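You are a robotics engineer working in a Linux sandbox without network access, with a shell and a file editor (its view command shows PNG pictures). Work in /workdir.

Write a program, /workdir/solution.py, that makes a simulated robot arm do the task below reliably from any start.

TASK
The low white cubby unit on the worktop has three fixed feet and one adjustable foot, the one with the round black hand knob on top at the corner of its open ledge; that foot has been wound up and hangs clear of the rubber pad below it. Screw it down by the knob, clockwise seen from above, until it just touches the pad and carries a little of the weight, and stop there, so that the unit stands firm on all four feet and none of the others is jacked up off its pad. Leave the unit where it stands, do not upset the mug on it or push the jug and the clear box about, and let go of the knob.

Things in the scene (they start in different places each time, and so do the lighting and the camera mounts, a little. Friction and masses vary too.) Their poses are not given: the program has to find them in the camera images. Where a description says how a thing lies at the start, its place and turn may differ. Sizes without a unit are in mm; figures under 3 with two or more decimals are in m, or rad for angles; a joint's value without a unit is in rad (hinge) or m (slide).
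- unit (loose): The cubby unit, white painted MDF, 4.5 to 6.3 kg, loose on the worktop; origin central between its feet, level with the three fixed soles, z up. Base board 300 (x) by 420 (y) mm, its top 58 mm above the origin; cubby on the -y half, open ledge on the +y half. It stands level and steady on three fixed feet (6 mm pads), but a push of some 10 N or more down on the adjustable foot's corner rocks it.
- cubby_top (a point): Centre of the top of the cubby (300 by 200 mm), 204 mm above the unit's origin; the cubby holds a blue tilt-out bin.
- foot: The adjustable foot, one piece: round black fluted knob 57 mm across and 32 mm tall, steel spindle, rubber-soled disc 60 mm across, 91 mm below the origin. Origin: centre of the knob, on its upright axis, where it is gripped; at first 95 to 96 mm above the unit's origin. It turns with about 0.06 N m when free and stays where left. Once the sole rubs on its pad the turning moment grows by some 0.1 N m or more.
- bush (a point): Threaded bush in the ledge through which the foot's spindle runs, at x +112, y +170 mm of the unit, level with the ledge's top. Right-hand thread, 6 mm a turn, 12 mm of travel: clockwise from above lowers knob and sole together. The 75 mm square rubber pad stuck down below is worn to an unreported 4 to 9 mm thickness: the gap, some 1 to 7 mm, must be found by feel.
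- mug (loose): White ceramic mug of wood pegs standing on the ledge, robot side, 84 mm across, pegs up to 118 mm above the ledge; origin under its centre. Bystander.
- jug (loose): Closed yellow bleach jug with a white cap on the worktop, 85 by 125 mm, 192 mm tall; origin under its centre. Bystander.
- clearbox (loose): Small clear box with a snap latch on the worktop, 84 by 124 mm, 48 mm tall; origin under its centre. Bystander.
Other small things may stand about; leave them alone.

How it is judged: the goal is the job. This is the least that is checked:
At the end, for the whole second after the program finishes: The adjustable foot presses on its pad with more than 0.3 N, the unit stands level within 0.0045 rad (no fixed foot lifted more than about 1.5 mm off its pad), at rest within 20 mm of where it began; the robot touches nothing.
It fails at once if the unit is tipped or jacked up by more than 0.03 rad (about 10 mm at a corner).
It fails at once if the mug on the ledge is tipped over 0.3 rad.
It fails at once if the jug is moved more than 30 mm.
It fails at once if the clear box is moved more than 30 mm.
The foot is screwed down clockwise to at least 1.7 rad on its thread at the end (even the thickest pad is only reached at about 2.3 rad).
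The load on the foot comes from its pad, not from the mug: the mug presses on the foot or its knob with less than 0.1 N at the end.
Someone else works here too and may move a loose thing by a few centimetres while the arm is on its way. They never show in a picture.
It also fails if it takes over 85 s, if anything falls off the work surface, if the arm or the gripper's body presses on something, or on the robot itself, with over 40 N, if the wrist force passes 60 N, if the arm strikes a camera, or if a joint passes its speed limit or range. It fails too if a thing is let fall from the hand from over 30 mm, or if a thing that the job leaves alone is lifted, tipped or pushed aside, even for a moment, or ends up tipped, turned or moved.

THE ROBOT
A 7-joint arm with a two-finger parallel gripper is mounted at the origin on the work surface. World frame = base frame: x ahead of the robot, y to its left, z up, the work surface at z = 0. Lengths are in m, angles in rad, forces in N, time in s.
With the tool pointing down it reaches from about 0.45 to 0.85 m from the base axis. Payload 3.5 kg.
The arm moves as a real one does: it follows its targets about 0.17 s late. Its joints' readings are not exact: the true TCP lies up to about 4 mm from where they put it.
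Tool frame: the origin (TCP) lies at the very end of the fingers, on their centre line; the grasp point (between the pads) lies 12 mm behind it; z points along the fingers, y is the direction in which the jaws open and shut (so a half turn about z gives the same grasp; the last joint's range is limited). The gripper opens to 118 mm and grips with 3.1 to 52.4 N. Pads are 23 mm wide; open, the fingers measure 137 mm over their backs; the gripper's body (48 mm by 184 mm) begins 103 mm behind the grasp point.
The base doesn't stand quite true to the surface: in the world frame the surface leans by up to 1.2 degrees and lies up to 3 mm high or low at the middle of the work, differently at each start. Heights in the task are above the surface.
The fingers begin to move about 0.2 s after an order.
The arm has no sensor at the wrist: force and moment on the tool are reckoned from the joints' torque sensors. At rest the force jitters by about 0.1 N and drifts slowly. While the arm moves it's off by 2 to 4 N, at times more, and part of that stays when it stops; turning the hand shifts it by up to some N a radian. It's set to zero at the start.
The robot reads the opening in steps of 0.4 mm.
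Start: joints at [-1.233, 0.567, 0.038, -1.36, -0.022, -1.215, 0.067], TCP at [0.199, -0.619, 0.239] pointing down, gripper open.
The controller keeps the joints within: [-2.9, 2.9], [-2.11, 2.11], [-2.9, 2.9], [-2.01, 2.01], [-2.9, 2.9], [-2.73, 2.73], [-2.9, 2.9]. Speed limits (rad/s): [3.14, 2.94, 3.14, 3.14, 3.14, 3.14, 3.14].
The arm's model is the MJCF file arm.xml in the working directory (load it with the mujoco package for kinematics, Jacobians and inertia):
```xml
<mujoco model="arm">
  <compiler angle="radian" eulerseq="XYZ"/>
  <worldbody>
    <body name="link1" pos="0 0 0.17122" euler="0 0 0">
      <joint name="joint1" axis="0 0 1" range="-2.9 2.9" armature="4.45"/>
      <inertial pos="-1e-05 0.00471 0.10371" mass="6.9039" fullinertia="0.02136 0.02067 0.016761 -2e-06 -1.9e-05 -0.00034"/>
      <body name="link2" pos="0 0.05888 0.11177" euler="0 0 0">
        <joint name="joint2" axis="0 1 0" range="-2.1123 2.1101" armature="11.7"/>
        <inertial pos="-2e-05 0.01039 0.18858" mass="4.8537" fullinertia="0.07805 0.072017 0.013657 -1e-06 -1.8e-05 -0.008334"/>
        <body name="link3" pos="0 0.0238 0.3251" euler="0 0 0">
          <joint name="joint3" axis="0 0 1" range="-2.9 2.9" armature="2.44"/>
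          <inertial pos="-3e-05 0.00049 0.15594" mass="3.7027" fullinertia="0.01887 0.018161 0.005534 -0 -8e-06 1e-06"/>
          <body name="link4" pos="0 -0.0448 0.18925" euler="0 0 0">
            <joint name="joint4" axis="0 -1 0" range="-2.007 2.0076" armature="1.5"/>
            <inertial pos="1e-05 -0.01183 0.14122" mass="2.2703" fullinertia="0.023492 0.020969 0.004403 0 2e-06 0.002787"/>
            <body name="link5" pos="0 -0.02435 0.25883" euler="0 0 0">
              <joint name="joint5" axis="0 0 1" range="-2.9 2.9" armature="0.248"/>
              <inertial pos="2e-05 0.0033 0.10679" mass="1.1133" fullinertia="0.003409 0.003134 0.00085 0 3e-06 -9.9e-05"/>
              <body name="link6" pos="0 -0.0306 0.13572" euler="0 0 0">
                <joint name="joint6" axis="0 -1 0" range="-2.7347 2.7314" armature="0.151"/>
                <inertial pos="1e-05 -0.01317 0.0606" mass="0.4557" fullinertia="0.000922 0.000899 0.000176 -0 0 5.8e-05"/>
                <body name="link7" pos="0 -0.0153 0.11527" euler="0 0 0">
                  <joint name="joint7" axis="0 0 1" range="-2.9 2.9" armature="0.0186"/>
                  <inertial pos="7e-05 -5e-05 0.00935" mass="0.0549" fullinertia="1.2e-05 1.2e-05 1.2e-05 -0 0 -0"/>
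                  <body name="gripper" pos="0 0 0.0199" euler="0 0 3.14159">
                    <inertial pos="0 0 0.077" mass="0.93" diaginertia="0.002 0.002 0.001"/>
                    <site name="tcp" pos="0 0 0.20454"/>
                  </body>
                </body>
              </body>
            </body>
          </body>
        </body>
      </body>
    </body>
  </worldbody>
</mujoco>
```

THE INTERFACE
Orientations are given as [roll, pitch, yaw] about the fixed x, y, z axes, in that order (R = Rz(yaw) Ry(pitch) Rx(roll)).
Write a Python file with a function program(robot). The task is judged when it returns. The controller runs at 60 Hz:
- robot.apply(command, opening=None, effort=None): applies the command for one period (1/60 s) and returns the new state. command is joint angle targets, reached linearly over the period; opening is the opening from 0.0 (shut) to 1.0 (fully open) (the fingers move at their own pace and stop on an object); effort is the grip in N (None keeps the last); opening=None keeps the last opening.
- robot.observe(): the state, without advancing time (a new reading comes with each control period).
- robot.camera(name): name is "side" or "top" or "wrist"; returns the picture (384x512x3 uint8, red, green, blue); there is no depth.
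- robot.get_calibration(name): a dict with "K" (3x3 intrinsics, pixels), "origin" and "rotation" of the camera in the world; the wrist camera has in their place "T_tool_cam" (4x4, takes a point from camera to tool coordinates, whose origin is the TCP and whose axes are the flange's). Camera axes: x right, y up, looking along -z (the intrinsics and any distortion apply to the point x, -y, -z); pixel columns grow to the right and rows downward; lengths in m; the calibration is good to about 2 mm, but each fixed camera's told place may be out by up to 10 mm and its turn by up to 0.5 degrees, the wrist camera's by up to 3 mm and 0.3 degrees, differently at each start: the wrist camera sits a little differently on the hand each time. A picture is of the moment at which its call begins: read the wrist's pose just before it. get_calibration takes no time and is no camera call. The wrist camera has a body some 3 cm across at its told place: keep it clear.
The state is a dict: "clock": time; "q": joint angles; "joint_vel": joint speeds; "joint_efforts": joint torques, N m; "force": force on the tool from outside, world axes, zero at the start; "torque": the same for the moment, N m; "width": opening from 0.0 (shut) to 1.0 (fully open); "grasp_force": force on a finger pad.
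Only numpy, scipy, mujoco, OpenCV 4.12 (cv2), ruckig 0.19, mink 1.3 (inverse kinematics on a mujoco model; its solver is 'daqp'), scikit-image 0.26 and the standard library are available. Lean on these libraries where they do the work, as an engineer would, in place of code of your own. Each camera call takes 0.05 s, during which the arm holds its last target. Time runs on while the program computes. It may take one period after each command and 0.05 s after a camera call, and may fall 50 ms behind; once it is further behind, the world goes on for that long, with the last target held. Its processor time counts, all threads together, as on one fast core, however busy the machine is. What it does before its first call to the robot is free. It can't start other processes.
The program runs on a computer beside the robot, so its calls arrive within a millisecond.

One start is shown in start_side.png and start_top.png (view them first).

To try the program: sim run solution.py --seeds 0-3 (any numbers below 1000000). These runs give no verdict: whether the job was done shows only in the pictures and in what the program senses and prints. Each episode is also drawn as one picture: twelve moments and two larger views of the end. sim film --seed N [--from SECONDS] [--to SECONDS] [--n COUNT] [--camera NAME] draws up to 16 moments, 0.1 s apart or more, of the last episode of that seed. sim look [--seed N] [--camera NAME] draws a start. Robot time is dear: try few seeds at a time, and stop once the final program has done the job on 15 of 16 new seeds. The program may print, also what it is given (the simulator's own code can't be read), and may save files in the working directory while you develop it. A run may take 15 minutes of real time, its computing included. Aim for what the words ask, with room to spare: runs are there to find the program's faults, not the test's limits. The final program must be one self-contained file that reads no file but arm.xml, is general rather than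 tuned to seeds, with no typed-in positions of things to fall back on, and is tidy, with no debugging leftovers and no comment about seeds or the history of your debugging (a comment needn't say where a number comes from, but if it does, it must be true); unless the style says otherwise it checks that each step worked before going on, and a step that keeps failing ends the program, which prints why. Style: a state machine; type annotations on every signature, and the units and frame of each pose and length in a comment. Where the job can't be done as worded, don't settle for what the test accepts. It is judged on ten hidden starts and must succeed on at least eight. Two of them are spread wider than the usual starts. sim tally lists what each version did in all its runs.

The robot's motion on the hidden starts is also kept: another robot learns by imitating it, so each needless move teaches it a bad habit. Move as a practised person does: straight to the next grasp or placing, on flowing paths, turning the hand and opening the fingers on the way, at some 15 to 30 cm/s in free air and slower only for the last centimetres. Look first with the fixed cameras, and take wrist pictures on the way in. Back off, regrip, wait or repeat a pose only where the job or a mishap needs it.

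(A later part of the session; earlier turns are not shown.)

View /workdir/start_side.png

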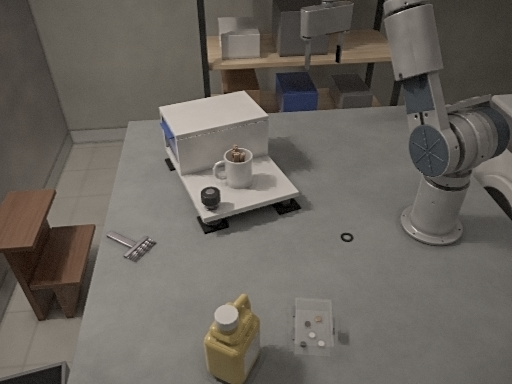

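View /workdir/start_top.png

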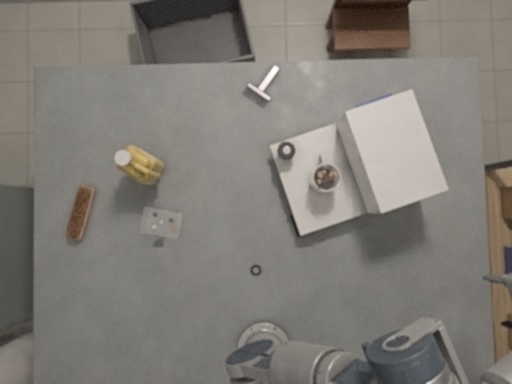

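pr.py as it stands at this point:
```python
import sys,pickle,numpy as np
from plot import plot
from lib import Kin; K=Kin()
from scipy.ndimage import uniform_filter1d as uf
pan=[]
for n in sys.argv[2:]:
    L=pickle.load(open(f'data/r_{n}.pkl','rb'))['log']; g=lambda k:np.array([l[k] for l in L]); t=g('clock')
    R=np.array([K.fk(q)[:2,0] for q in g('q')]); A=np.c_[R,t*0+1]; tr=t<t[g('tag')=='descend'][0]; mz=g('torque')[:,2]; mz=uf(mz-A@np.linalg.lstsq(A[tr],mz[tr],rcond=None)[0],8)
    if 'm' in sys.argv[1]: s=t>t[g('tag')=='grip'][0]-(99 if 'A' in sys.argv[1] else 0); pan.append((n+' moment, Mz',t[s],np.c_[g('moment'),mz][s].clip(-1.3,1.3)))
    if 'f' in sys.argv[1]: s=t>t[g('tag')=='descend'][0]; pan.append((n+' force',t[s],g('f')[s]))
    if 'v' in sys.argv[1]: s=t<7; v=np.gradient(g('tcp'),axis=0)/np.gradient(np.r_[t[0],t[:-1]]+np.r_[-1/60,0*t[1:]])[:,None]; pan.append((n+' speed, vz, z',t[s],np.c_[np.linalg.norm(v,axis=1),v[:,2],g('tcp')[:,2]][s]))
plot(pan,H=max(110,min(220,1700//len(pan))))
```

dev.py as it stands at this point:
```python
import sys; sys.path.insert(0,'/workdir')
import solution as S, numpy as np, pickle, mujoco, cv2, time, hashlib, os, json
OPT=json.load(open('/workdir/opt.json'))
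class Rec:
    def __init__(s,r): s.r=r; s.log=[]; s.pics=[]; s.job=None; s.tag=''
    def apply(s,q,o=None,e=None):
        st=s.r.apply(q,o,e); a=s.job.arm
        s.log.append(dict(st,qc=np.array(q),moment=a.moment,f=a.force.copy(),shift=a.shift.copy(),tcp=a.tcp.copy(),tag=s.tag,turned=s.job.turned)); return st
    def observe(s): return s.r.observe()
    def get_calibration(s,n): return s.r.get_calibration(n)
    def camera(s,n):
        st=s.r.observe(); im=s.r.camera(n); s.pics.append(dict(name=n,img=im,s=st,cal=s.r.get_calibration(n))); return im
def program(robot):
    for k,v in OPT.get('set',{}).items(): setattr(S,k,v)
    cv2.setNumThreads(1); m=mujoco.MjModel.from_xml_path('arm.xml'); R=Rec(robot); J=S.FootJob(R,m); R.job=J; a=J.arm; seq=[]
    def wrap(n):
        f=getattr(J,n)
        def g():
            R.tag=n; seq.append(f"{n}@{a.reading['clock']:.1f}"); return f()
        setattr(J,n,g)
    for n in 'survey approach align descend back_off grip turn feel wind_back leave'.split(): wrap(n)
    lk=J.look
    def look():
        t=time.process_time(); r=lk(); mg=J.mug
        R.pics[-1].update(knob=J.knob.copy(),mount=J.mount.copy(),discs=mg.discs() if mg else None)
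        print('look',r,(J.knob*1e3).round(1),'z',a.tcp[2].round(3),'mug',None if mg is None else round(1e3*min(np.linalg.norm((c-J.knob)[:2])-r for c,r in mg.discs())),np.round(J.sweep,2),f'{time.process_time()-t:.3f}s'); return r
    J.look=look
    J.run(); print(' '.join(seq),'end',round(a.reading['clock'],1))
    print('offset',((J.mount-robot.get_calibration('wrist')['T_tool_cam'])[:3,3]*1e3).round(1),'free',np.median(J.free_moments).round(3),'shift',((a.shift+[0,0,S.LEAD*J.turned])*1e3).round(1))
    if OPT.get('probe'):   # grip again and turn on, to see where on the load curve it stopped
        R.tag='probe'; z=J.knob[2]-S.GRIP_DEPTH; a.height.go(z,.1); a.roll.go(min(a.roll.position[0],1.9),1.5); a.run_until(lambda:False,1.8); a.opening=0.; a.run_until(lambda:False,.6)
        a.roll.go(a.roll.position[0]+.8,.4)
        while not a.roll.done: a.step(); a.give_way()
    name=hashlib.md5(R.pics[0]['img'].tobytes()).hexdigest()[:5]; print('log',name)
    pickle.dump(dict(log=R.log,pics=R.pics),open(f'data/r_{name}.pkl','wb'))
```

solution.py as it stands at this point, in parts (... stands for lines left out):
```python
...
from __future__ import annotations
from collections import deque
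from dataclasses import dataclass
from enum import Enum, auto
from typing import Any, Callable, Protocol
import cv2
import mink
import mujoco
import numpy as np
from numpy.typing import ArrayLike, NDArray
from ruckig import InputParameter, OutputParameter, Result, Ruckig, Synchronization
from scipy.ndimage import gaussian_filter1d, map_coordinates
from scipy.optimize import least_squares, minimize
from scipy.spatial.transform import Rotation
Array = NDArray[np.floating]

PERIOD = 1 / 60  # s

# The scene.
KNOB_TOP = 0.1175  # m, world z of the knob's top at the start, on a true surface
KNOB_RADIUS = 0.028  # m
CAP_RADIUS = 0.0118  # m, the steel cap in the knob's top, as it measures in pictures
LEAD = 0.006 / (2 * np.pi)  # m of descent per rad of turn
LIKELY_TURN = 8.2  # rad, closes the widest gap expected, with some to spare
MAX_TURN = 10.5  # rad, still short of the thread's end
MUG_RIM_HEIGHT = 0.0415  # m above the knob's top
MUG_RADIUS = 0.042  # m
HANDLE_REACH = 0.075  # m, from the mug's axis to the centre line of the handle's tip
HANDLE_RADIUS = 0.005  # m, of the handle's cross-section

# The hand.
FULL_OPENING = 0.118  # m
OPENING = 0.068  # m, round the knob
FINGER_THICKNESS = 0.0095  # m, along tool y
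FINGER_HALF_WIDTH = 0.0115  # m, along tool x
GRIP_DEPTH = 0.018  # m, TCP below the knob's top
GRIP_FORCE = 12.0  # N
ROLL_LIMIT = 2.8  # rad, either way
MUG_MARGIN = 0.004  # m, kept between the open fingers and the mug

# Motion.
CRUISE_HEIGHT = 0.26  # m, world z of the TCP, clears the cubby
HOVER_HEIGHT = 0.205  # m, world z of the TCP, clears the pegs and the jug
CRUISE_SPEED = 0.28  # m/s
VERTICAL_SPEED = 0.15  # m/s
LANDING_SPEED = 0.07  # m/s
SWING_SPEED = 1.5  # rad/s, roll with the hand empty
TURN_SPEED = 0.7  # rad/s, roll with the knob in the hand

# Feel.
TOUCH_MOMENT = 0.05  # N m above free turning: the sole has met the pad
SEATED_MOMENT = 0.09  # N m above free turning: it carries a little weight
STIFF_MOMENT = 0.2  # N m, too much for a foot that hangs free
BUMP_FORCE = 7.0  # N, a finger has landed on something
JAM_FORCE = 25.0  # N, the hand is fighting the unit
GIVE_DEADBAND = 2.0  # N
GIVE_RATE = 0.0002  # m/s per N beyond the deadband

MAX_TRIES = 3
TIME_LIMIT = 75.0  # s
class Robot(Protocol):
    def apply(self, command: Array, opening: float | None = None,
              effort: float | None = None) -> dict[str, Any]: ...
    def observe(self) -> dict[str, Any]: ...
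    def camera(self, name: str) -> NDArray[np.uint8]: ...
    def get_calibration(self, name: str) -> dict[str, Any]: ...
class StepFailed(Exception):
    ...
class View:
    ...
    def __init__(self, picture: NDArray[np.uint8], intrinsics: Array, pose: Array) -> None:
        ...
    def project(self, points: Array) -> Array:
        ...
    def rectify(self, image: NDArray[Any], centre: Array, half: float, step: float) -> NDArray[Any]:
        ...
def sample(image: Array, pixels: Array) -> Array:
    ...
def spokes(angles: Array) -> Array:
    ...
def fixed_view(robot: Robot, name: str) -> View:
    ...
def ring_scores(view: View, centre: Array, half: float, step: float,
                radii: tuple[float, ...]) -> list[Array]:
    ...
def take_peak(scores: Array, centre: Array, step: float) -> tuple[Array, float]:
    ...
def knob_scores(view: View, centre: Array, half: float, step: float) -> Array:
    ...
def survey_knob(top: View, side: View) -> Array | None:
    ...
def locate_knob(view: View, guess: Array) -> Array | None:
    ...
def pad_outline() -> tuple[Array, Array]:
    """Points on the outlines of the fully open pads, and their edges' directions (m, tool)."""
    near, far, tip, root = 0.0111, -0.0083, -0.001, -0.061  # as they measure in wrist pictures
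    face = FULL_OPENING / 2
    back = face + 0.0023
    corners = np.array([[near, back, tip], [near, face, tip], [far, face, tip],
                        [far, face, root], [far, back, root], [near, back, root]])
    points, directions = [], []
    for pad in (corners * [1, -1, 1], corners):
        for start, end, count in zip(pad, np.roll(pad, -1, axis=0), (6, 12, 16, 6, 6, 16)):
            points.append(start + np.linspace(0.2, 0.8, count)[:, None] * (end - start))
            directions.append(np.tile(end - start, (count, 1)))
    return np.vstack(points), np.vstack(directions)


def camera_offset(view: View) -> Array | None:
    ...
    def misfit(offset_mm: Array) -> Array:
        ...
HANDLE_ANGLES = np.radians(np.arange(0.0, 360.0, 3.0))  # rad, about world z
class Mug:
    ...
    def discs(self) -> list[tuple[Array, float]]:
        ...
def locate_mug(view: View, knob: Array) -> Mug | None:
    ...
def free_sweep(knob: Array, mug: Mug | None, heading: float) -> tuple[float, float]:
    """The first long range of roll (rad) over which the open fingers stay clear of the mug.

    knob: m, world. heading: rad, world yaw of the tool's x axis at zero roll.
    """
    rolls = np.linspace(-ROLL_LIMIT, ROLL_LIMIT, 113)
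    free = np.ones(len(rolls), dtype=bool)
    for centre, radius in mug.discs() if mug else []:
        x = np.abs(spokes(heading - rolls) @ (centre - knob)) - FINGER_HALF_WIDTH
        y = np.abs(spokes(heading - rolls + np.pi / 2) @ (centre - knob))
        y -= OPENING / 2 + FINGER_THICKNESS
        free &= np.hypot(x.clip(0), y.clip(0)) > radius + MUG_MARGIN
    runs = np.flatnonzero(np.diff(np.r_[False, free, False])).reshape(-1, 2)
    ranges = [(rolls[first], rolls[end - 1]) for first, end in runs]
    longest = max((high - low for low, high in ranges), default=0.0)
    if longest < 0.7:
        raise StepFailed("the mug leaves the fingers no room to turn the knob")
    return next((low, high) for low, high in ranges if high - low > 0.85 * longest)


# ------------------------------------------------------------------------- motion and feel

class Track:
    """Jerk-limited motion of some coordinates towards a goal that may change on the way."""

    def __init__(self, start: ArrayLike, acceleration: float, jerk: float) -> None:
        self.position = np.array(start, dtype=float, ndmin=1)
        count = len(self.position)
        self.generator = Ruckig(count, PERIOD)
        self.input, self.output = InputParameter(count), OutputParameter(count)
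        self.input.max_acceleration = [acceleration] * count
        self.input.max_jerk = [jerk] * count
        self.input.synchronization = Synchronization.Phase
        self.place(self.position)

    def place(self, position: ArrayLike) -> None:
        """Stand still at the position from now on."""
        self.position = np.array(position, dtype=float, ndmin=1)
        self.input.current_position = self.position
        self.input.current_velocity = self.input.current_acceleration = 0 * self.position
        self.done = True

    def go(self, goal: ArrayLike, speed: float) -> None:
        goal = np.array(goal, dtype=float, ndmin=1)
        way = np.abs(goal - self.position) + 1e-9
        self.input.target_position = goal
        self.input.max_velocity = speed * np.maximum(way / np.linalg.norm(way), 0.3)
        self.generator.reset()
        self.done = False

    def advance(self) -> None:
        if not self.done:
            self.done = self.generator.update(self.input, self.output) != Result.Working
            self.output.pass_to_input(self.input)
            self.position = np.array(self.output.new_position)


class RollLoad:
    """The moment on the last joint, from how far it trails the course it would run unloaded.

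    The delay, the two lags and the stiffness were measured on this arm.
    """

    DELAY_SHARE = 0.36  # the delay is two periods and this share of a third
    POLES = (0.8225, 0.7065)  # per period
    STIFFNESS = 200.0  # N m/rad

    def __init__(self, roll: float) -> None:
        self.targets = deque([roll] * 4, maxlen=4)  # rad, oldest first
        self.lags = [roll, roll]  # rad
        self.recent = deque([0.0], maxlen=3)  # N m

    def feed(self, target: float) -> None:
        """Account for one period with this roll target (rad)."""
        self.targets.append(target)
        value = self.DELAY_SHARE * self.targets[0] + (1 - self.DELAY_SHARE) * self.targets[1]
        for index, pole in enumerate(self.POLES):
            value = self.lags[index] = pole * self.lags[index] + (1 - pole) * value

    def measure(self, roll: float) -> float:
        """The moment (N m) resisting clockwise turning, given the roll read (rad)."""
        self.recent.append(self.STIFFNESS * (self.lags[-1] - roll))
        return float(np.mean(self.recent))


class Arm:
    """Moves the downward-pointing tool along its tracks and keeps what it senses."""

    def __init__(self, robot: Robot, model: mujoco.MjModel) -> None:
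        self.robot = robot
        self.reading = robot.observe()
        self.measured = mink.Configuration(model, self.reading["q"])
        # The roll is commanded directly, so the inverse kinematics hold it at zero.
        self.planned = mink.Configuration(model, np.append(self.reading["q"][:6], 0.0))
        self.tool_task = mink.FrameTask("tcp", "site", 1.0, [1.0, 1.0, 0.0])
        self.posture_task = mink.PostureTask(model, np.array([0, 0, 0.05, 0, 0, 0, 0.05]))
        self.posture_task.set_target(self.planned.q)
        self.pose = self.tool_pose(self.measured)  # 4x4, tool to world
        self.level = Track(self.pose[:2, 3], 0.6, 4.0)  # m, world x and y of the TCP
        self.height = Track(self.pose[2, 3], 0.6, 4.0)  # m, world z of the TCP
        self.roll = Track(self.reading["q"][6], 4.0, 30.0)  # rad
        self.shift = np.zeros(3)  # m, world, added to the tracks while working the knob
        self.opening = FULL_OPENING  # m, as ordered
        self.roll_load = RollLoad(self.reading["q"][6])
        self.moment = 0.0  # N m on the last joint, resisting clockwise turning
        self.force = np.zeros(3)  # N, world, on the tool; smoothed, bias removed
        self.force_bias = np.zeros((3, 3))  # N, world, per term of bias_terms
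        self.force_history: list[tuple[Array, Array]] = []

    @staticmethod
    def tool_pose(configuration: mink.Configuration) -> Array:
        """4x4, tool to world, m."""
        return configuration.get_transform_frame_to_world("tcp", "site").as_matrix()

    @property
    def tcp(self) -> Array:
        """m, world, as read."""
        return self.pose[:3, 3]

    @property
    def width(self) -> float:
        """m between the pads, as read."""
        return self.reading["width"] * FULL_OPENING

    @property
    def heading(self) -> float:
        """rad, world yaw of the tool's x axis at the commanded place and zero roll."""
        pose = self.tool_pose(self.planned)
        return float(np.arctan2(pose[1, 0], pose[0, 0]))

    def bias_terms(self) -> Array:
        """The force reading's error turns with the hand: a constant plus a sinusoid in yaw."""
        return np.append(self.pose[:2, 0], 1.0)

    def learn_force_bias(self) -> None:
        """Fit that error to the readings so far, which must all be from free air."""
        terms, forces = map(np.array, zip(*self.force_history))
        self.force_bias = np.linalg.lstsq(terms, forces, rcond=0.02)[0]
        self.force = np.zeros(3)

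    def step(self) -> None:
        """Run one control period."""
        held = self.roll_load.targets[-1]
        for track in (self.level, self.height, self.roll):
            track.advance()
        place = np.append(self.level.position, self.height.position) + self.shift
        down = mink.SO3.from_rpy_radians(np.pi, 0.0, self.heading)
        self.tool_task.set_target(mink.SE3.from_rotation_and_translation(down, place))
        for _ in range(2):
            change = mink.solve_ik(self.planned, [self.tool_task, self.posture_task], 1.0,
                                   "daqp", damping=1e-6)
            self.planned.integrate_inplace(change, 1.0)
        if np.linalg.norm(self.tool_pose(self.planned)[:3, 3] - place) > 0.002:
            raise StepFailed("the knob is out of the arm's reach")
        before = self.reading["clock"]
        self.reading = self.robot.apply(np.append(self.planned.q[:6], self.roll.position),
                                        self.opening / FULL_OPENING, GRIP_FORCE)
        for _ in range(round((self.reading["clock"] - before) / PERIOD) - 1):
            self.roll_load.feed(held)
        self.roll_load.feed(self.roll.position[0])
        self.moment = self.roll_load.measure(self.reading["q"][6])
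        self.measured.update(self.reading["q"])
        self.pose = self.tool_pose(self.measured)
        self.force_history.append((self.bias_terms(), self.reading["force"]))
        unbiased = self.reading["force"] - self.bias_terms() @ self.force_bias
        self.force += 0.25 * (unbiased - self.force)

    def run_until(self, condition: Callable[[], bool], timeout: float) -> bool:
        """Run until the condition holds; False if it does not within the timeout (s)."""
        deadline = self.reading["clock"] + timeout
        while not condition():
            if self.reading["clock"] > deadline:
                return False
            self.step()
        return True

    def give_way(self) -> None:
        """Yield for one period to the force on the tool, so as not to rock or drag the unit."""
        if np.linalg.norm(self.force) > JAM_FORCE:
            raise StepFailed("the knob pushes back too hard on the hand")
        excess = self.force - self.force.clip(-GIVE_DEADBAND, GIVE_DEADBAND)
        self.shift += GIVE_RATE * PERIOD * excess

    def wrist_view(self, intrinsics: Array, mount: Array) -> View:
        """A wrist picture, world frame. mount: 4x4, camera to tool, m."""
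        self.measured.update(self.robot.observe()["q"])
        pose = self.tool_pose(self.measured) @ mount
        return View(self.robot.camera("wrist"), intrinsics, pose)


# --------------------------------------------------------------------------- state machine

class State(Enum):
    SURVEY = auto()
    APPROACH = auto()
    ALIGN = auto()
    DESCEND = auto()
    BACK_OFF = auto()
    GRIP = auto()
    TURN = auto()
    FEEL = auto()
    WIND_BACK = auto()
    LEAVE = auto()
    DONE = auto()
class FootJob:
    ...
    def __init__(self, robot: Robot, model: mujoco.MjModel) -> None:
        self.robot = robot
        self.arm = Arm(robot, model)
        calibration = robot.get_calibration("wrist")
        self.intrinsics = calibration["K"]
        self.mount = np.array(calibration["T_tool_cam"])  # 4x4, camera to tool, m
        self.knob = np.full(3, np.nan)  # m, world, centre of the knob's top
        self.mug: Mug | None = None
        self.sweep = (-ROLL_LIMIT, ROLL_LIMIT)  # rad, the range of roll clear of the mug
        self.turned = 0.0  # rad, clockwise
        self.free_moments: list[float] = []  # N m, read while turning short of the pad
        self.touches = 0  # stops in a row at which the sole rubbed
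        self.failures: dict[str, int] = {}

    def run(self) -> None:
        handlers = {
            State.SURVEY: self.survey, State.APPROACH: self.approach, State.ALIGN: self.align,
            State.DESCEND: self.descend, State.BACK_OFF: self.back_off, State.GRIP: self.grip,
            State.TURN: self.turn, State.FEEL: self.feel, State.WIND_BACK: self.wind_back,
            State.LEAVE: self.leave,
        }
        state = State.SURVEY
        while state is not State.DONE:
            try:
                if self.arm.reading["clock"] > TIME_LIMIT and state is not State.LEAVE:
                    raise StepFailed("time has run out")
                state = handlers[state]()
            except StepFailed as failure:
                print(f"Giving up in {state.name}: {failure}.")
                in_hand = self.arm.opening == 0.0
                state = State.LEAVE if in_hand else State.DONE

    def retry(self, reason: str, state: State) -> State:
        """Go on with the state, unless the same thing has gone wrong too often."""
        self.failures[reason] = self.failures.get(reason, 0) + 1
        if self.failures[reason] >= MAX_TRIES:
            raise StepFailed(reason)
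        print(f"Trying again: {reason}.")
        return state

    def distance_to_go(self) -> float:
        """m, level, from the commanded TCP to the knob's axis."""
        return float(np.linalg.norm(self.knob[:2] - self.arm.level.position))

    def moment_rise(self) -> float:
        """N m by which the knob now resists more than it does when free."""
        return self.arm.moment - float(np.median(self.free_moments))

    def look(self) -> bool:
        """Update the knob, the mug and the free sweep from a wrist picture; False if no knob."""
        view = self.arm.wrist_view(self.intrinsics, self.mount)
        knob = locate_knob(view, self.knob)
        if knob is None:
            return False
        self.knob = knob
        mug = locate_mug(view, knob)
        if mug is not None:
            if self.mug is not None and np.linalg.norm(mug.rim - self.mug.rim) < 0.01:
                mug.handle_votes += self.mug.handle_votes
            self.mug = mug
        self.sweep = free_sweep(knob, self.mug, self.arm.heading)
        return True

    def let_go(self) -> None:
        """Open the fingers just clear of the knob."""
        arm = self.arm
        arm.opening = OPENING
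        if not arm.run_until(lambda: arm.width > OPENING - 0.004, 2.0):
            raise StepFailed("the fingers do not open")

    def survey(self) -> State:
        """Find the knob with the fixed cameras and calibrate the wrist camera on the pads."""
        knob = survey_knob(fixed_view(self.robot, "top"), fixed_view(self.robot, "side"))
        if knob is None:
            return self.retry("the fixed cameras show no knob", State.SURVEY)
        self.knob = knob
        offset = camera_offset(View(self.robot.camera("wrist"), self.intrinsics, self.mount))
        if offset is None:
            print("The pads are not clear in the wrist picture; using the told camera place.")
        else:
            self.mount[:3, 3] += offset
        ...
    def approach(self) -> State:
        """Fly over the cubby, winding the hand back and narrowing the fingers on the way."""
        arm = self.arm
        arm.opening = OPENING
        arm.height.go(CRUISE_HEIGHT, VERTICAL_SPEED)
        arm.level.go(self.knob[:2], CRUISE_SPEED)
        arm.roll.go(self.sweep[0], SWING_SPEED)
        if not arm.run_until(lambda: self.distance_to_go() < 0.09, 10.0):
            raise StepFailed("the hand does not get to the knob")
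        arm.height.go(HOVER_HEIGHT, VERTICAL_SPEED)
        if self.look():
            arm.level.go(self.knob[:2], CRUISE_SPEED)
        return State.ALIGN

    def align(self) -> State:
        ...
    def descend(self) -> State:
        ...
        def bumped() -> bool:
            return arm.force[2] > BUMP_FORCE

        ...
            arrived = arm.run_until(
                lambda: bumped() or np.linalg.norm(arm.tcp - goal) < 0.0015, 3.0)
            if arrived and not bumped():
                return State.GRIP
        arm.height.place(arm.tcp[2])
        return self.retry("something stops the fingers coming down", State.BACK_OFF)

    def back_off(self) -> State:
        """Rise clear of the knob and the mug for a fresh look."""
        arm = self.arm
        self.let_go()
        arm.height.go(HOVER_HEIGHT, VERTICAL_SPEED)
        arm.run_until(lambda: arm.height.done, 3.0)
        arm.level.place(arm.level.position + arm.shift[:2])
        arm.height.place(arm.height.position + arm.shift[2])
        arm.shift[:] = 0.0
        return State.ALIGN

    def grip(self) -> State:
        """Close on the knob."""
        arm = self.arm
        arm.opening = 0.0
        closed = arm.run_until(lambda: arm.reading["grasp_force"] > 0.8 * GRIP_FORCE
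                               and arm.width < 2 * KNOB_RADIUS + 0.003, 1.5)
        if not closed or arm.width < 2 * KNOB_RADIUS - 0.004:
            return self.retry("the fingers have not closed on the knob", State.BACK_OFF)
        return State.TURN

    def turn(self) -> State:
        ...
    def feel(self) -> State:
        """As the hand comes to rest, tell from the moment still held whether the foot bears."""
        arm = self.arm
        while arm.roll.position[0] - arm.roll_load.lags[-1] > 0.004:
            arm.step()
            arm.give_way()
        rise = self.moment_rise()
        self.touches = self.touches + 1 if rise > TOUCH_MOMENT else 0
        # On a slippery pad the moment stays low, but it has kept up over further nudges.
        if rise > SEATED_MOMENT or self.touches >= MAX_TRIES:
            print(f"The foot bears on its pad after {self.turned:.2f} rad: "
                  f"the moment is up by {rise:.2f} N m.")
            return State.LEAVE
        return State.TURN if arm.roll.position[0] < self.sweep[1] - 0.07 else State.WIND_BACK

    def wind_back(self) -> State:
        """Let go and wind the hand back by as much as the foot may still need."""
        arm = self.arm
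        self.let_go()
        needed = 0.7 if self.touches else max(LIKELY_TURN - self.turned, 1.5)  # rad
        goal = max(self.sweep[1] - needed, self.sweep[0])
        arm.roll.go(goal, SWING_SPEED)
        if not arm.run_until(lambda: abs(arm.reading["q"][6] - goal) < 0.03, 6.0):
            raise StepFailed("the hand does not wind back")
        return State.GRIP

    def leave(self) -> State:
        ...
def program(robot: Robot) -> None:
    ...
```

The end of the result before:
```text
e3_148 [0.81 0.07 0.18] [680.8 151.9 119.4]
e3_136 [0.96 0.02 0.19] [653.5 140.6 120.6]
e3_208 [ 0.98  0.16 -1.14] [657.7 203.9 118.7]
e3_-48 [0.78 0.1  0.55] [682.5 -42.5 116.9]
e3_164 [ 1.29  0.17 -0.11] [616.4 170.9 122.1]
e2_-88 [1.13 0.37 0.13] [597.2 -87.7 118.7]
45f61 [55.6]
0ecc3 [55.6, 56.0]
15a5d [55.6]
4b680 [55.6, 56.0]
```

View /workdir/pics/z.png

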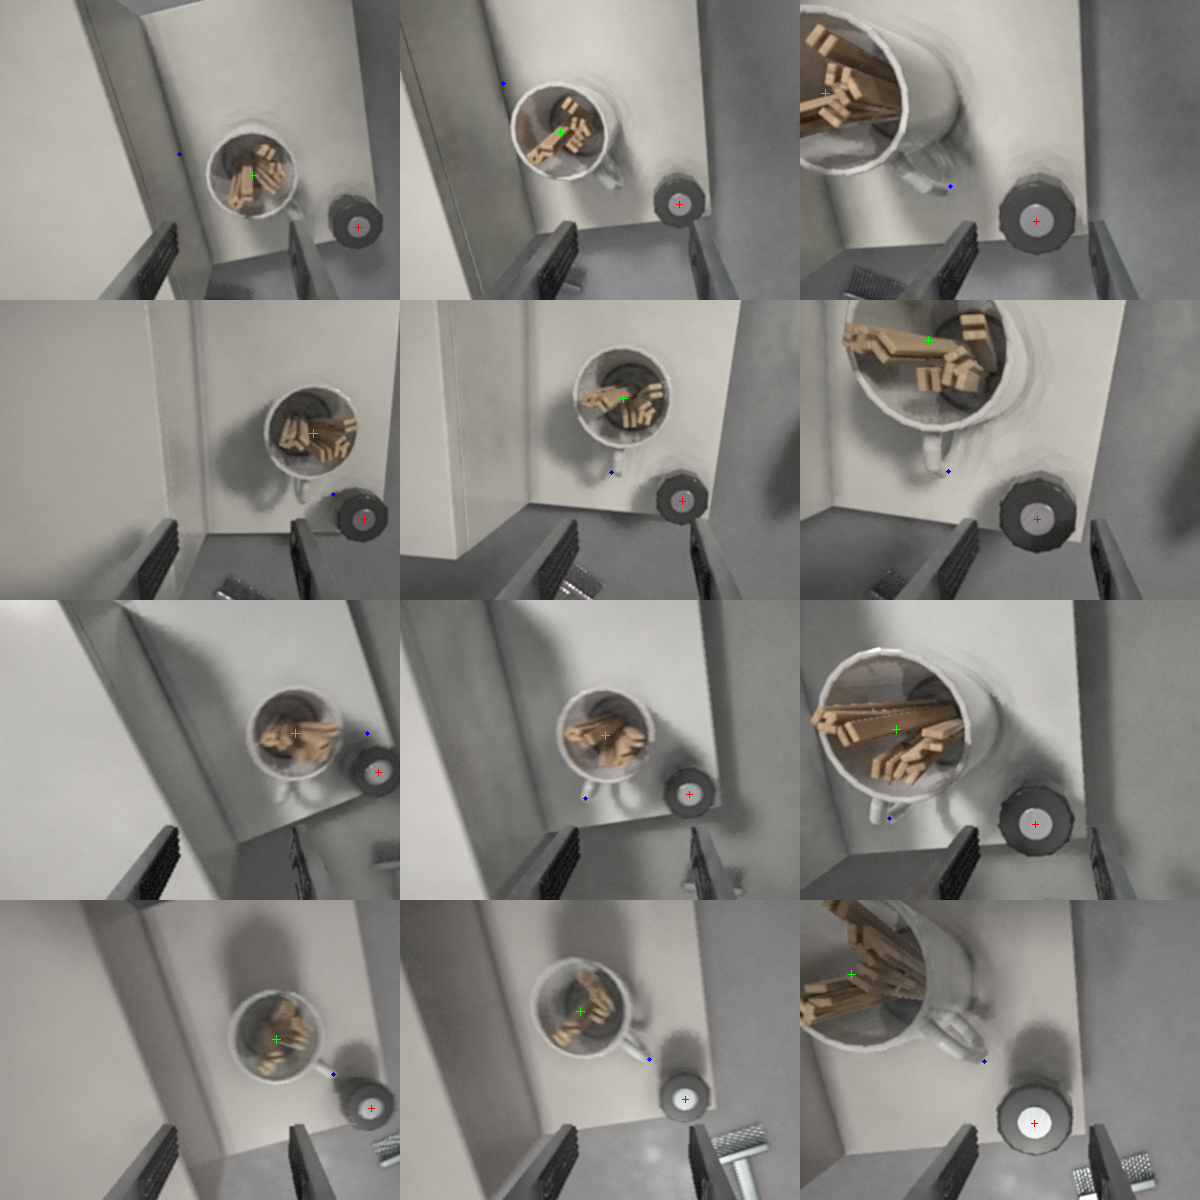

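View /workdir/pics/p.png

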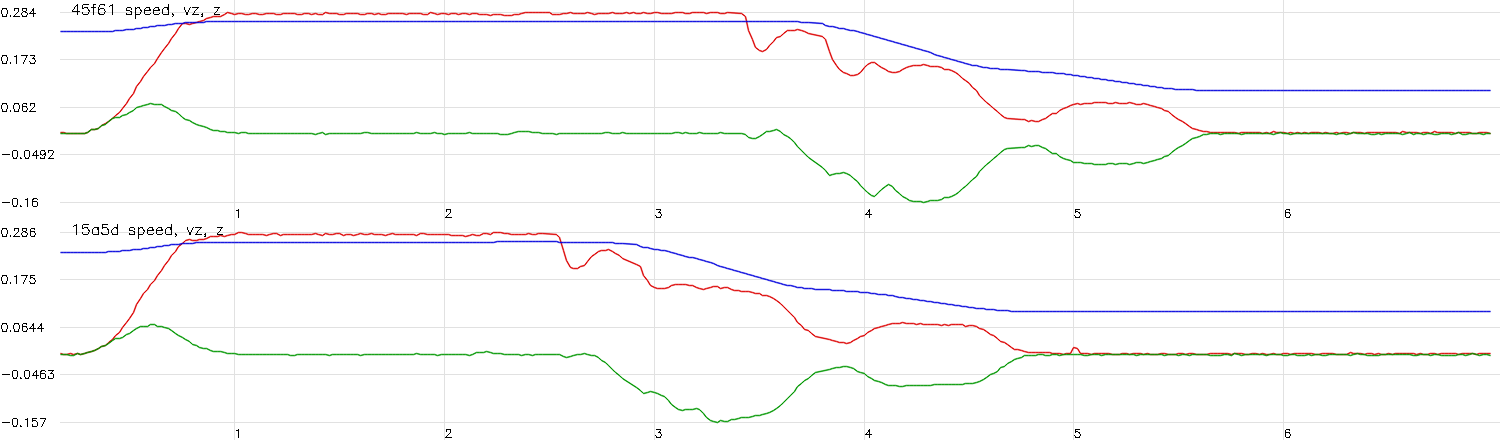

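```bash
cd /workdir; python - <<'E'
s=open('solution.py').read()
def rep(a,b):
    global s
    assert s.count(a)==1,a
    s=s.replace(a,b)
def between(a,b,new):
    global s
    i=s.index(a); j=s.index(b,i); s=s[:i]+new+s[j:]
rep("0.0111, -0.0083,","0.0101, -0.0093,")
rep("ROLL_LIMIT = 2.8 ","ROLL_LIMIT = 2.85 ")
rep("ROLL_LIMIT, 113)","ROLL_LIMIT, 115)")
rep("HOVER_HEIGHT = 0.205 ","HOVER_HEIGHT = 0.195 ")
rep("clears the pegs and the jug","clears the pegs")
rep("CAP_RADIUS = 0.0118","FLUTE_PITCH = np.pi / 6  # rad, between the knob's flats\nCAP_RADIUS = 0.0118")
rep("MUG_MARGIN =","SEAT_ROOM = 0.3  # rad of roll kept in hand for seating the foot\nMIN_SWEEP = 1.0  # rad, the least range of roll worth a stroke\nMUG_MARGIN =")
rep("longest < 0.7","longest < MIN_SWEEP")
rep("if high - low > 0.85 * longest)","if high - low >= max(0.85 * longest, MIN_SWEEP))")
rep("return next((low, high) for low, high in ranges if high - low >= max(0.85 * longest, MIN_SWEEP))","enough = max(0.85 * longest, MIN_SWEEP)\n    return next((low, high) for low, high in ranges if high - low >= enough)")
rep("with the knob in the hand\n","with the knob in the hand\nSEAT_SPEED = 0.25  # rad/s, roll once the sole rubs\n")
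between("TOUCH_MOMENT =","BUMP_FORCE","""TOUCH_MOMENT = 0.03  # N m above free turning: the sole may have met the pad
RUB_MOMENT = 0.05  # N m above free turning: if it lasts, the sole is rubbing
SEATED_MOMENT = 0.09  # N m above free turning: the foot carries a little weight
RUB_LEVER = 0.012  # m, about the moment added per N with which the hand presses the sole down
""")
rep("""    The delay, the two lags and the stiffness were measured on this arm.
""","""    The delay, the two lags and the stiffness were measured on this arm. The servo takes up a new
    offset whenever the joint rests, so only changes within one unbroken movement mean anything.
""")
rep("Track(self.pose[2, 3], 0.6, 4.0)","Track(self.pose[2, 3], 0.5, 10.0)")
rep("    FEEL = auto()","    SEAT = auto()")
rep("State.FEEL: self.feel","State.SEAT: self.seat")
between("        self.free_moments: list","        self.failures","""        self.grip_roll = 0.0  # rad, at which the fingers last closed
        self.free_moments: list[float] = []  # N m, read in this stroke while short of the pad
""")
between("    def moment_rise","    def let_go",'''    def moment_rise(self) -> float:
        """N m by which the knob now resists more than it did when free."""
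        return self.arm.moment - float(np.median(self.free_moments)) if self.free_moments else 0.0

    def look(self, at_mug: bool) -> bool:
        """Update the knob, and the mug if asked, from a wrist picture; False if no knob shows."""
        view = self.arm.wrist_view(self.intrinsics, self.mount)
        knob = locate_knob(view, self.knob)
        if knob is None:
            return False
        self.knob = knob
        mug = locate_mug(view, knob) if at_mug else None
        if mug is not None:
            if self.mug is not None and np.linalg.norm(mug.rim - self.mug.rim) < 0.01:
                mug.handle_votes += self.mug.handle_votes
            self.mug = mug
        return True

    def screw(self) -> None:
        """Run one period with the knob in the hand, following it down its thread."""
        arm = self.arm
        before = arm.roll.position[0]
        arm.step()
        arm.give_way()
        self.turned += arm.roll.position[0] - before
        arm.shift[2] -= LEAD * (arm.roll.position[0] - before)
        if arm.width < 2 * KNOB_RADIUS - 0.004:
            raise StepFailed("the knob has slipped out of the fingers")
        if self.turned > MAX_TURN:
            raise StepFailed("the foot finds no pad within its travel")

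''')
between("        if not arm.run_until(lambda: self.distance_to_go() < 0.09, 10.0):","    def back_off",'''        if not arm.run_until(lambda: self.distance_to_go() < 0.14, 10.0):
            raise StepFailed("the hand does not get to the knob")
        arm.height.go(HOVER_HEIGHT, VERTICAL_SPEED)
        arm.run_until(lambda: self.distance_to_go() < 0.08, 2.0)
        if self.look(at_mug=False):
            arm.level.go(self.knob[:2], CRUISE_SPEED)
        return State.ALIGN

    def align(self) -> State:
        """Come over the knob, at the roll from which the fingers will sweep."""
        arm = self.arm
        arm.run_until(lambda: self.distance_to_go() < 0.015, 3.0)
        if not self.look(at_mug=True):
            arm.run_until(lambda: False, 0.4)
            return self.retry("the wrist camera shows no knob", State.ALIGN)
        arm.level.go(self.knob[:2], CRUISE_SPEED)
        if not arm.run_until(lambda: self.distance_to_go() < 0.015
                             and abs(arm.roll.position[0] - self.sweep[0]) < 0.1, 5.0):
            raise StepFailed("the hand does not come over the knob")
        if not arm.force_bias.any():
            arm.learn_force_bias()
        return State.DESCEND

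    def descend(self) -> State:
        """Lower the fingers round the knob, with a close look at knob and mug on the way."""
        arm = self.arm
        arm.height.go(self.knob[2] - GRIP_DEPTH, VERTICAL_SPEED)
        arm.run_until(lambda: arm.tcp[2] < self.knob[2] + 0.06, 3.0)
        if not self.look(at_mug=True):
            return self.retry("the wrist camera has lost the knob", State.BACK_OFF)
        low, high = self.sweep = free_sweep(self.knob, self.mug, arm.heading)
        if self.distance_to_go() > 0.008:
            return self.retry("the knob has moved", State.BACK_OFF)
        if not low - 0.06 < arm.roll.position[0] < high - MIN_SWEEP + 0.06:
            return self.retry("the mug is in the fingers' way", State.BACK_OFF)
        goal = self.knob - [0, 0, GRIP_DEPTH]  # m, world
        arm.level.go(goal[:2], LANDING_SPEED)
        arm.height.go(goal[2], LANDING_SPEED)

        def bumped() -> bool:
            return arm.force[2] > BUMP_FORCE

        ended = arm.run_until(lambda: bumped() or np.linalg.norm(arm.tcp - goal) < 0.001, 3.0)
        if bumped() or not ended:
            arm.height.place(arm.tcp[2])
            return self.retry("something stops the fingers coming down", State.BACK_OFF)
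        return State.GRIP

''')
rep("""        self.let_go()
        arm.height.go(HOVER_HEIGHT, VERTICAL_SPEED)
        arm.run_until(lambda: arm.height.done, 3.0)
""","""        arm.height.place(arm.height.position)
        self.let_go()
        arm.height.go(HOVER_HEIGHT, VERTICAL_SPEED)
        arm.run_until(lambda: arm.height.done, 3.0)
""")
rep("""        arm.shift[:] = 0.0
""","""        arm.shift[:] = 0.0
        arm.level.go(self.knob[:2], CRUISE_SPEED)
        arm.roll.go(self.sweep[0], SWING_SPEED)
        arm.run_until(lambda: arm.level.done and arm.roll.done, 6.0)
""")
between("""        return State.TURN

    def turn""","    def leave",'''        self.grip_roll = arm.reading["q"][6]
        self.free_moments = []
        return State.TURN

    def turn(self) -> State:
        """Turn clockwise until the moment starts to rise or the stroke is used up."""
        arm = self.arm
        end = self.sweep[1] - SEAT_ROOM  # rad
        if arm.roll.position[0] < end:
            arm.roll.go(end, TURN_SPEED)
        # The joint runs on after its target has stopped; its first bit of travel is breakaway.
        while not arm.roll.done or arm.reading["joint_vel"][6] > SEAT_SPEED:
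            self.screw()
            if arm.reading["q"][6] > self.grip_roll + 0.12:
                self.free_moments.append(arm.moment)
                if self.moment_rise() > TOUCH_MOMENT:
                    return State.SEAT
        return State.WIND_BACK

    def seat(self) -> State:
        """Creep on until the foot bears a little weight, or the rise proves to be a false alarm."""
        arm = self.arm
        arm.roll.place(arm.roll.position)
        arm.roll.go(min(arm.roll.position[0] + SEAT_ROOM, self.sweep[1]), SEAT_SPEED)
        while not arm.roll.done:
            self.screw()
            # What the hand presses on the sole will be gone once it lets go.
            if self.moment_rise() > SEATED_MOMENT + RUB_LEVER * max(arm.force[2], 0.0):
                break
            if self.moment_rise() < TOUCH_MOMENT / 2:
                return State.TURN
        if self.moment_rise() < RUB_MOMENT:
            self.free_moments = []
            return State.TURN
        print(f"The foot bears on its pad after {self.turned:.2f} rad: "
              f"the moment is up by {self.moment_rise():.2f} N m.")
        return State.LEAVE

    def wind_back(self) -> State:
        """Let go and wind the hand back, by whole flats, as far as the foot may still need."""
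        arm = self.arm
        arm.roll.place(arm.roll.position)
        self.let_go()
        needed = np.ceil(max(LIKELY_TURN - self.turned, 1.5) / FLUTE_PITCH)
        possible = (arm.roll.position[0] - self.sweep[0]) // FLUTE_PITCH
        goal = arm.roll.position[0] - FLUTE_PITCH * min(needed, possible)  # rad
        arm.roll.go(goal, SWING_SPEED)
        if not arm.run_until(lambda: abs(arm.reading["q"][6] - goal) < 0.03, 6.0):
            raise StepFailed("the hand does not wind back")
        return State.GRIP

''')
rep("LIKELY_TURN = 8.2  # rad, closes the widest gap expected, with some to spare","LIKELY_TURN = 7.8  # rad, closes the widest gap expected, with some to spare")
open('solution.py','w').write(s)
s=open('dev.py').read()
s=s.replace("turn feel","turn seat").replace("def look():","def look(at_mug):").replace("r=lk()","r=lk(at_mug)")
s=s.replace("a.roll.go(min(a.roll.position[0],1.9),1.5)","a.roll.go(a.roll.position[0]-(np.pi/3 if a.roll.position[0]>1.9 else 0),1.5)").replace("np.round(J.sweep,2),","")
s=s.replace("'free',","'sweep',np.round(J.sweep,2),'free',")
open('dev.py','w').write(s)
E
echo '{"probe":1}' > opt.json; sim run dev.py --seeds 4,11,85,41,69 | tee out.txt | grep -v drawn;  python pr.py mf $(grep ' log ' out.txt | awk '{print $2}')
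```

View /workdir/pics/p.png

```text
seed 4: ran (17.98 s)
  peaks (forces smoothed over 0.04 s; joint_speed as a share of its limit): {'wrist_N': 4.55, 'joint_speed': 0.48}
  printed:
    look True [682.4 151.2 118.4] z 0.262 mug None 0.026s
    look True [681.5 151.5 118.9] z 0.23 mug 91 0.033s
    look True [681.  151.9 119.5] z 0.177 mug 58 0.033s
    The foot bears on its pad after 3.69 rad: the moment is up by 0.10 N m.
    survey@0.0 approach@0.0 align@3.4 descend@3.8 grip@5.1 turn@5.4 seat@10.8 leave@10.9 end 12.0
    offset [-0.9  0.3 -0.2] sweep [-2.85  2.85] free 0.265 shift [ 0.  0. -0.]
    log 45f61
seed 11: ran (17.28 s)
  peaks (forces smoothed over 0.04 s; joint_speed as a share of its limit): {'wrist_N': 9.92, 'joint_speed': 0.48}
  printed:
    look True [594.4 -86.4 127.7] z 0.262 mug None 0.027s
    look True [597.  -85.6 122.5] z 0.237 mug 58 0.032s
    look True [597.2 -86.7 118.2] z 0.18 mug 57 0.027s
    The foot bears on its pad after 3.81 rad: the moment is up by 0.11 N m.
    survey@0.0 approach@0.0 align@2.5 descend@2.9 grip@4.2 turn@4.5 seat@10.1 leave@10.2 end 11.3
    offset [ 1.8 -0.6  0.8] sweep [-2.85  2.85] free 0.352 shift [-0.  -1.8 -0.1]
    log 15a5d
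seed 85: ran (36.73 s, 0.06 s of it while the program computed)
  peaks (forces smoothed over 0.04 s; joint_speed as a share of its limit): {'wrist_N': 10.29, 'joint_speed': 0.48}
  printed:
    look True [682.9 -42.4 120.6] z 0.262 mug None 0.037s
    look True [683.2 -41.3 117.5] z 0.239 mug 53 0.038s
    look True [682.3 -42.3 115.4] z 0.177 mug 53 0.029s
    Giving up in TURN: the foot finds no pad within its travel.
    survey@0.0 approach@0.0 align@2.8 descend@3.1 grip@4.5 turn@4.8 seat@11.1 turn@11.3 wind_back@13.2 grip@15.8 turn@16.1 seat@19.6 turn@19.8 wind_back@20.4 grip@22.2 turn@22.6 seat@25.1 turn@25.1 wind_back@26.4 grip@28.3 turn@28.6 leave@29.6 end 30.7
    offset [ 1.4  0.3 -0.1] sweep [-2.85  2.85] free 0.744 shift [-0.6  0.1  3.9]
    log 4b680
seed 41: ran (34.67 s)
  peaks (forces smoothed over 0.04 s; joint_speed as a share of its limit): {'wrist_N': 20.38, 'joint_speed': 0.48}
  printed:
    look True [659.9 202.8 119.3] z 0.262 mug None 0.024s
    look True [659.  203.7 118.8] z 0.231 mug 64 0.042s
    look True [658.4 204.1 119. ] z 0.177 mug 64 0.029s
    The foot bears on its pad after 9.89 rad: the moment is up by 0.06 N m.
    survey@0.0 approach@0.0 align@3.5 descend@3.9 grip@5.2 turn@5.5 seat@10.3 turn@10.6 seat@11.8 turn@12.0 wind_back@14.1 grip@16.6 turn@16.9 seat@18.6 turn@18.7 wind_back@21.2 grip@23.0 turn@23.3 seat@25.2 turn@25.7 seat@26.2 leave@27.6 end 28.7
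    offset [-1.9  0.3  4. ] sweep [-2.85  2.85] free 0.837 shift [2.5 0.7 5. ]
    log dcfa4
seed 69: ran (37.32 s)
  peaks (forces smoothed over 0.04 s; joint_speed as a share of its limit): {'wrist_N': 15.62, 'joint_speed': 0.48}
  printed:
    look True [619.3 171.  118.9] z 0.262 mug None 0.024s
    look True [617.4 170.7 120.6] z 0.229 mug 87 0.047s
    look True [616.4 171.  121.8] z 0.179 mug 85 0.032s
    Giving up in TURN: the foot finds no pad within its travel.
    survey@0.0 approach@0.0 align@3.3 descend@3.7 grip@5.0 turn@5.3 seat@9.6 turn@9.8 seat@12.5 turn@13.9 wind_back@14.8 grip@17.3 turn@17.6 seat@19.1 turn@19.2 wind_back@21.9 grip@23.8 turn@24.1 wind_back@26.6 grip@28.5 turn@28.8 leave@30.3 end 31.4
    offset [-2.7 -0.   1.9] sweep [-2.85  2.85] free 0.454 shift [-0.  -1.2  3.7]
    log e36b0
5 run
```

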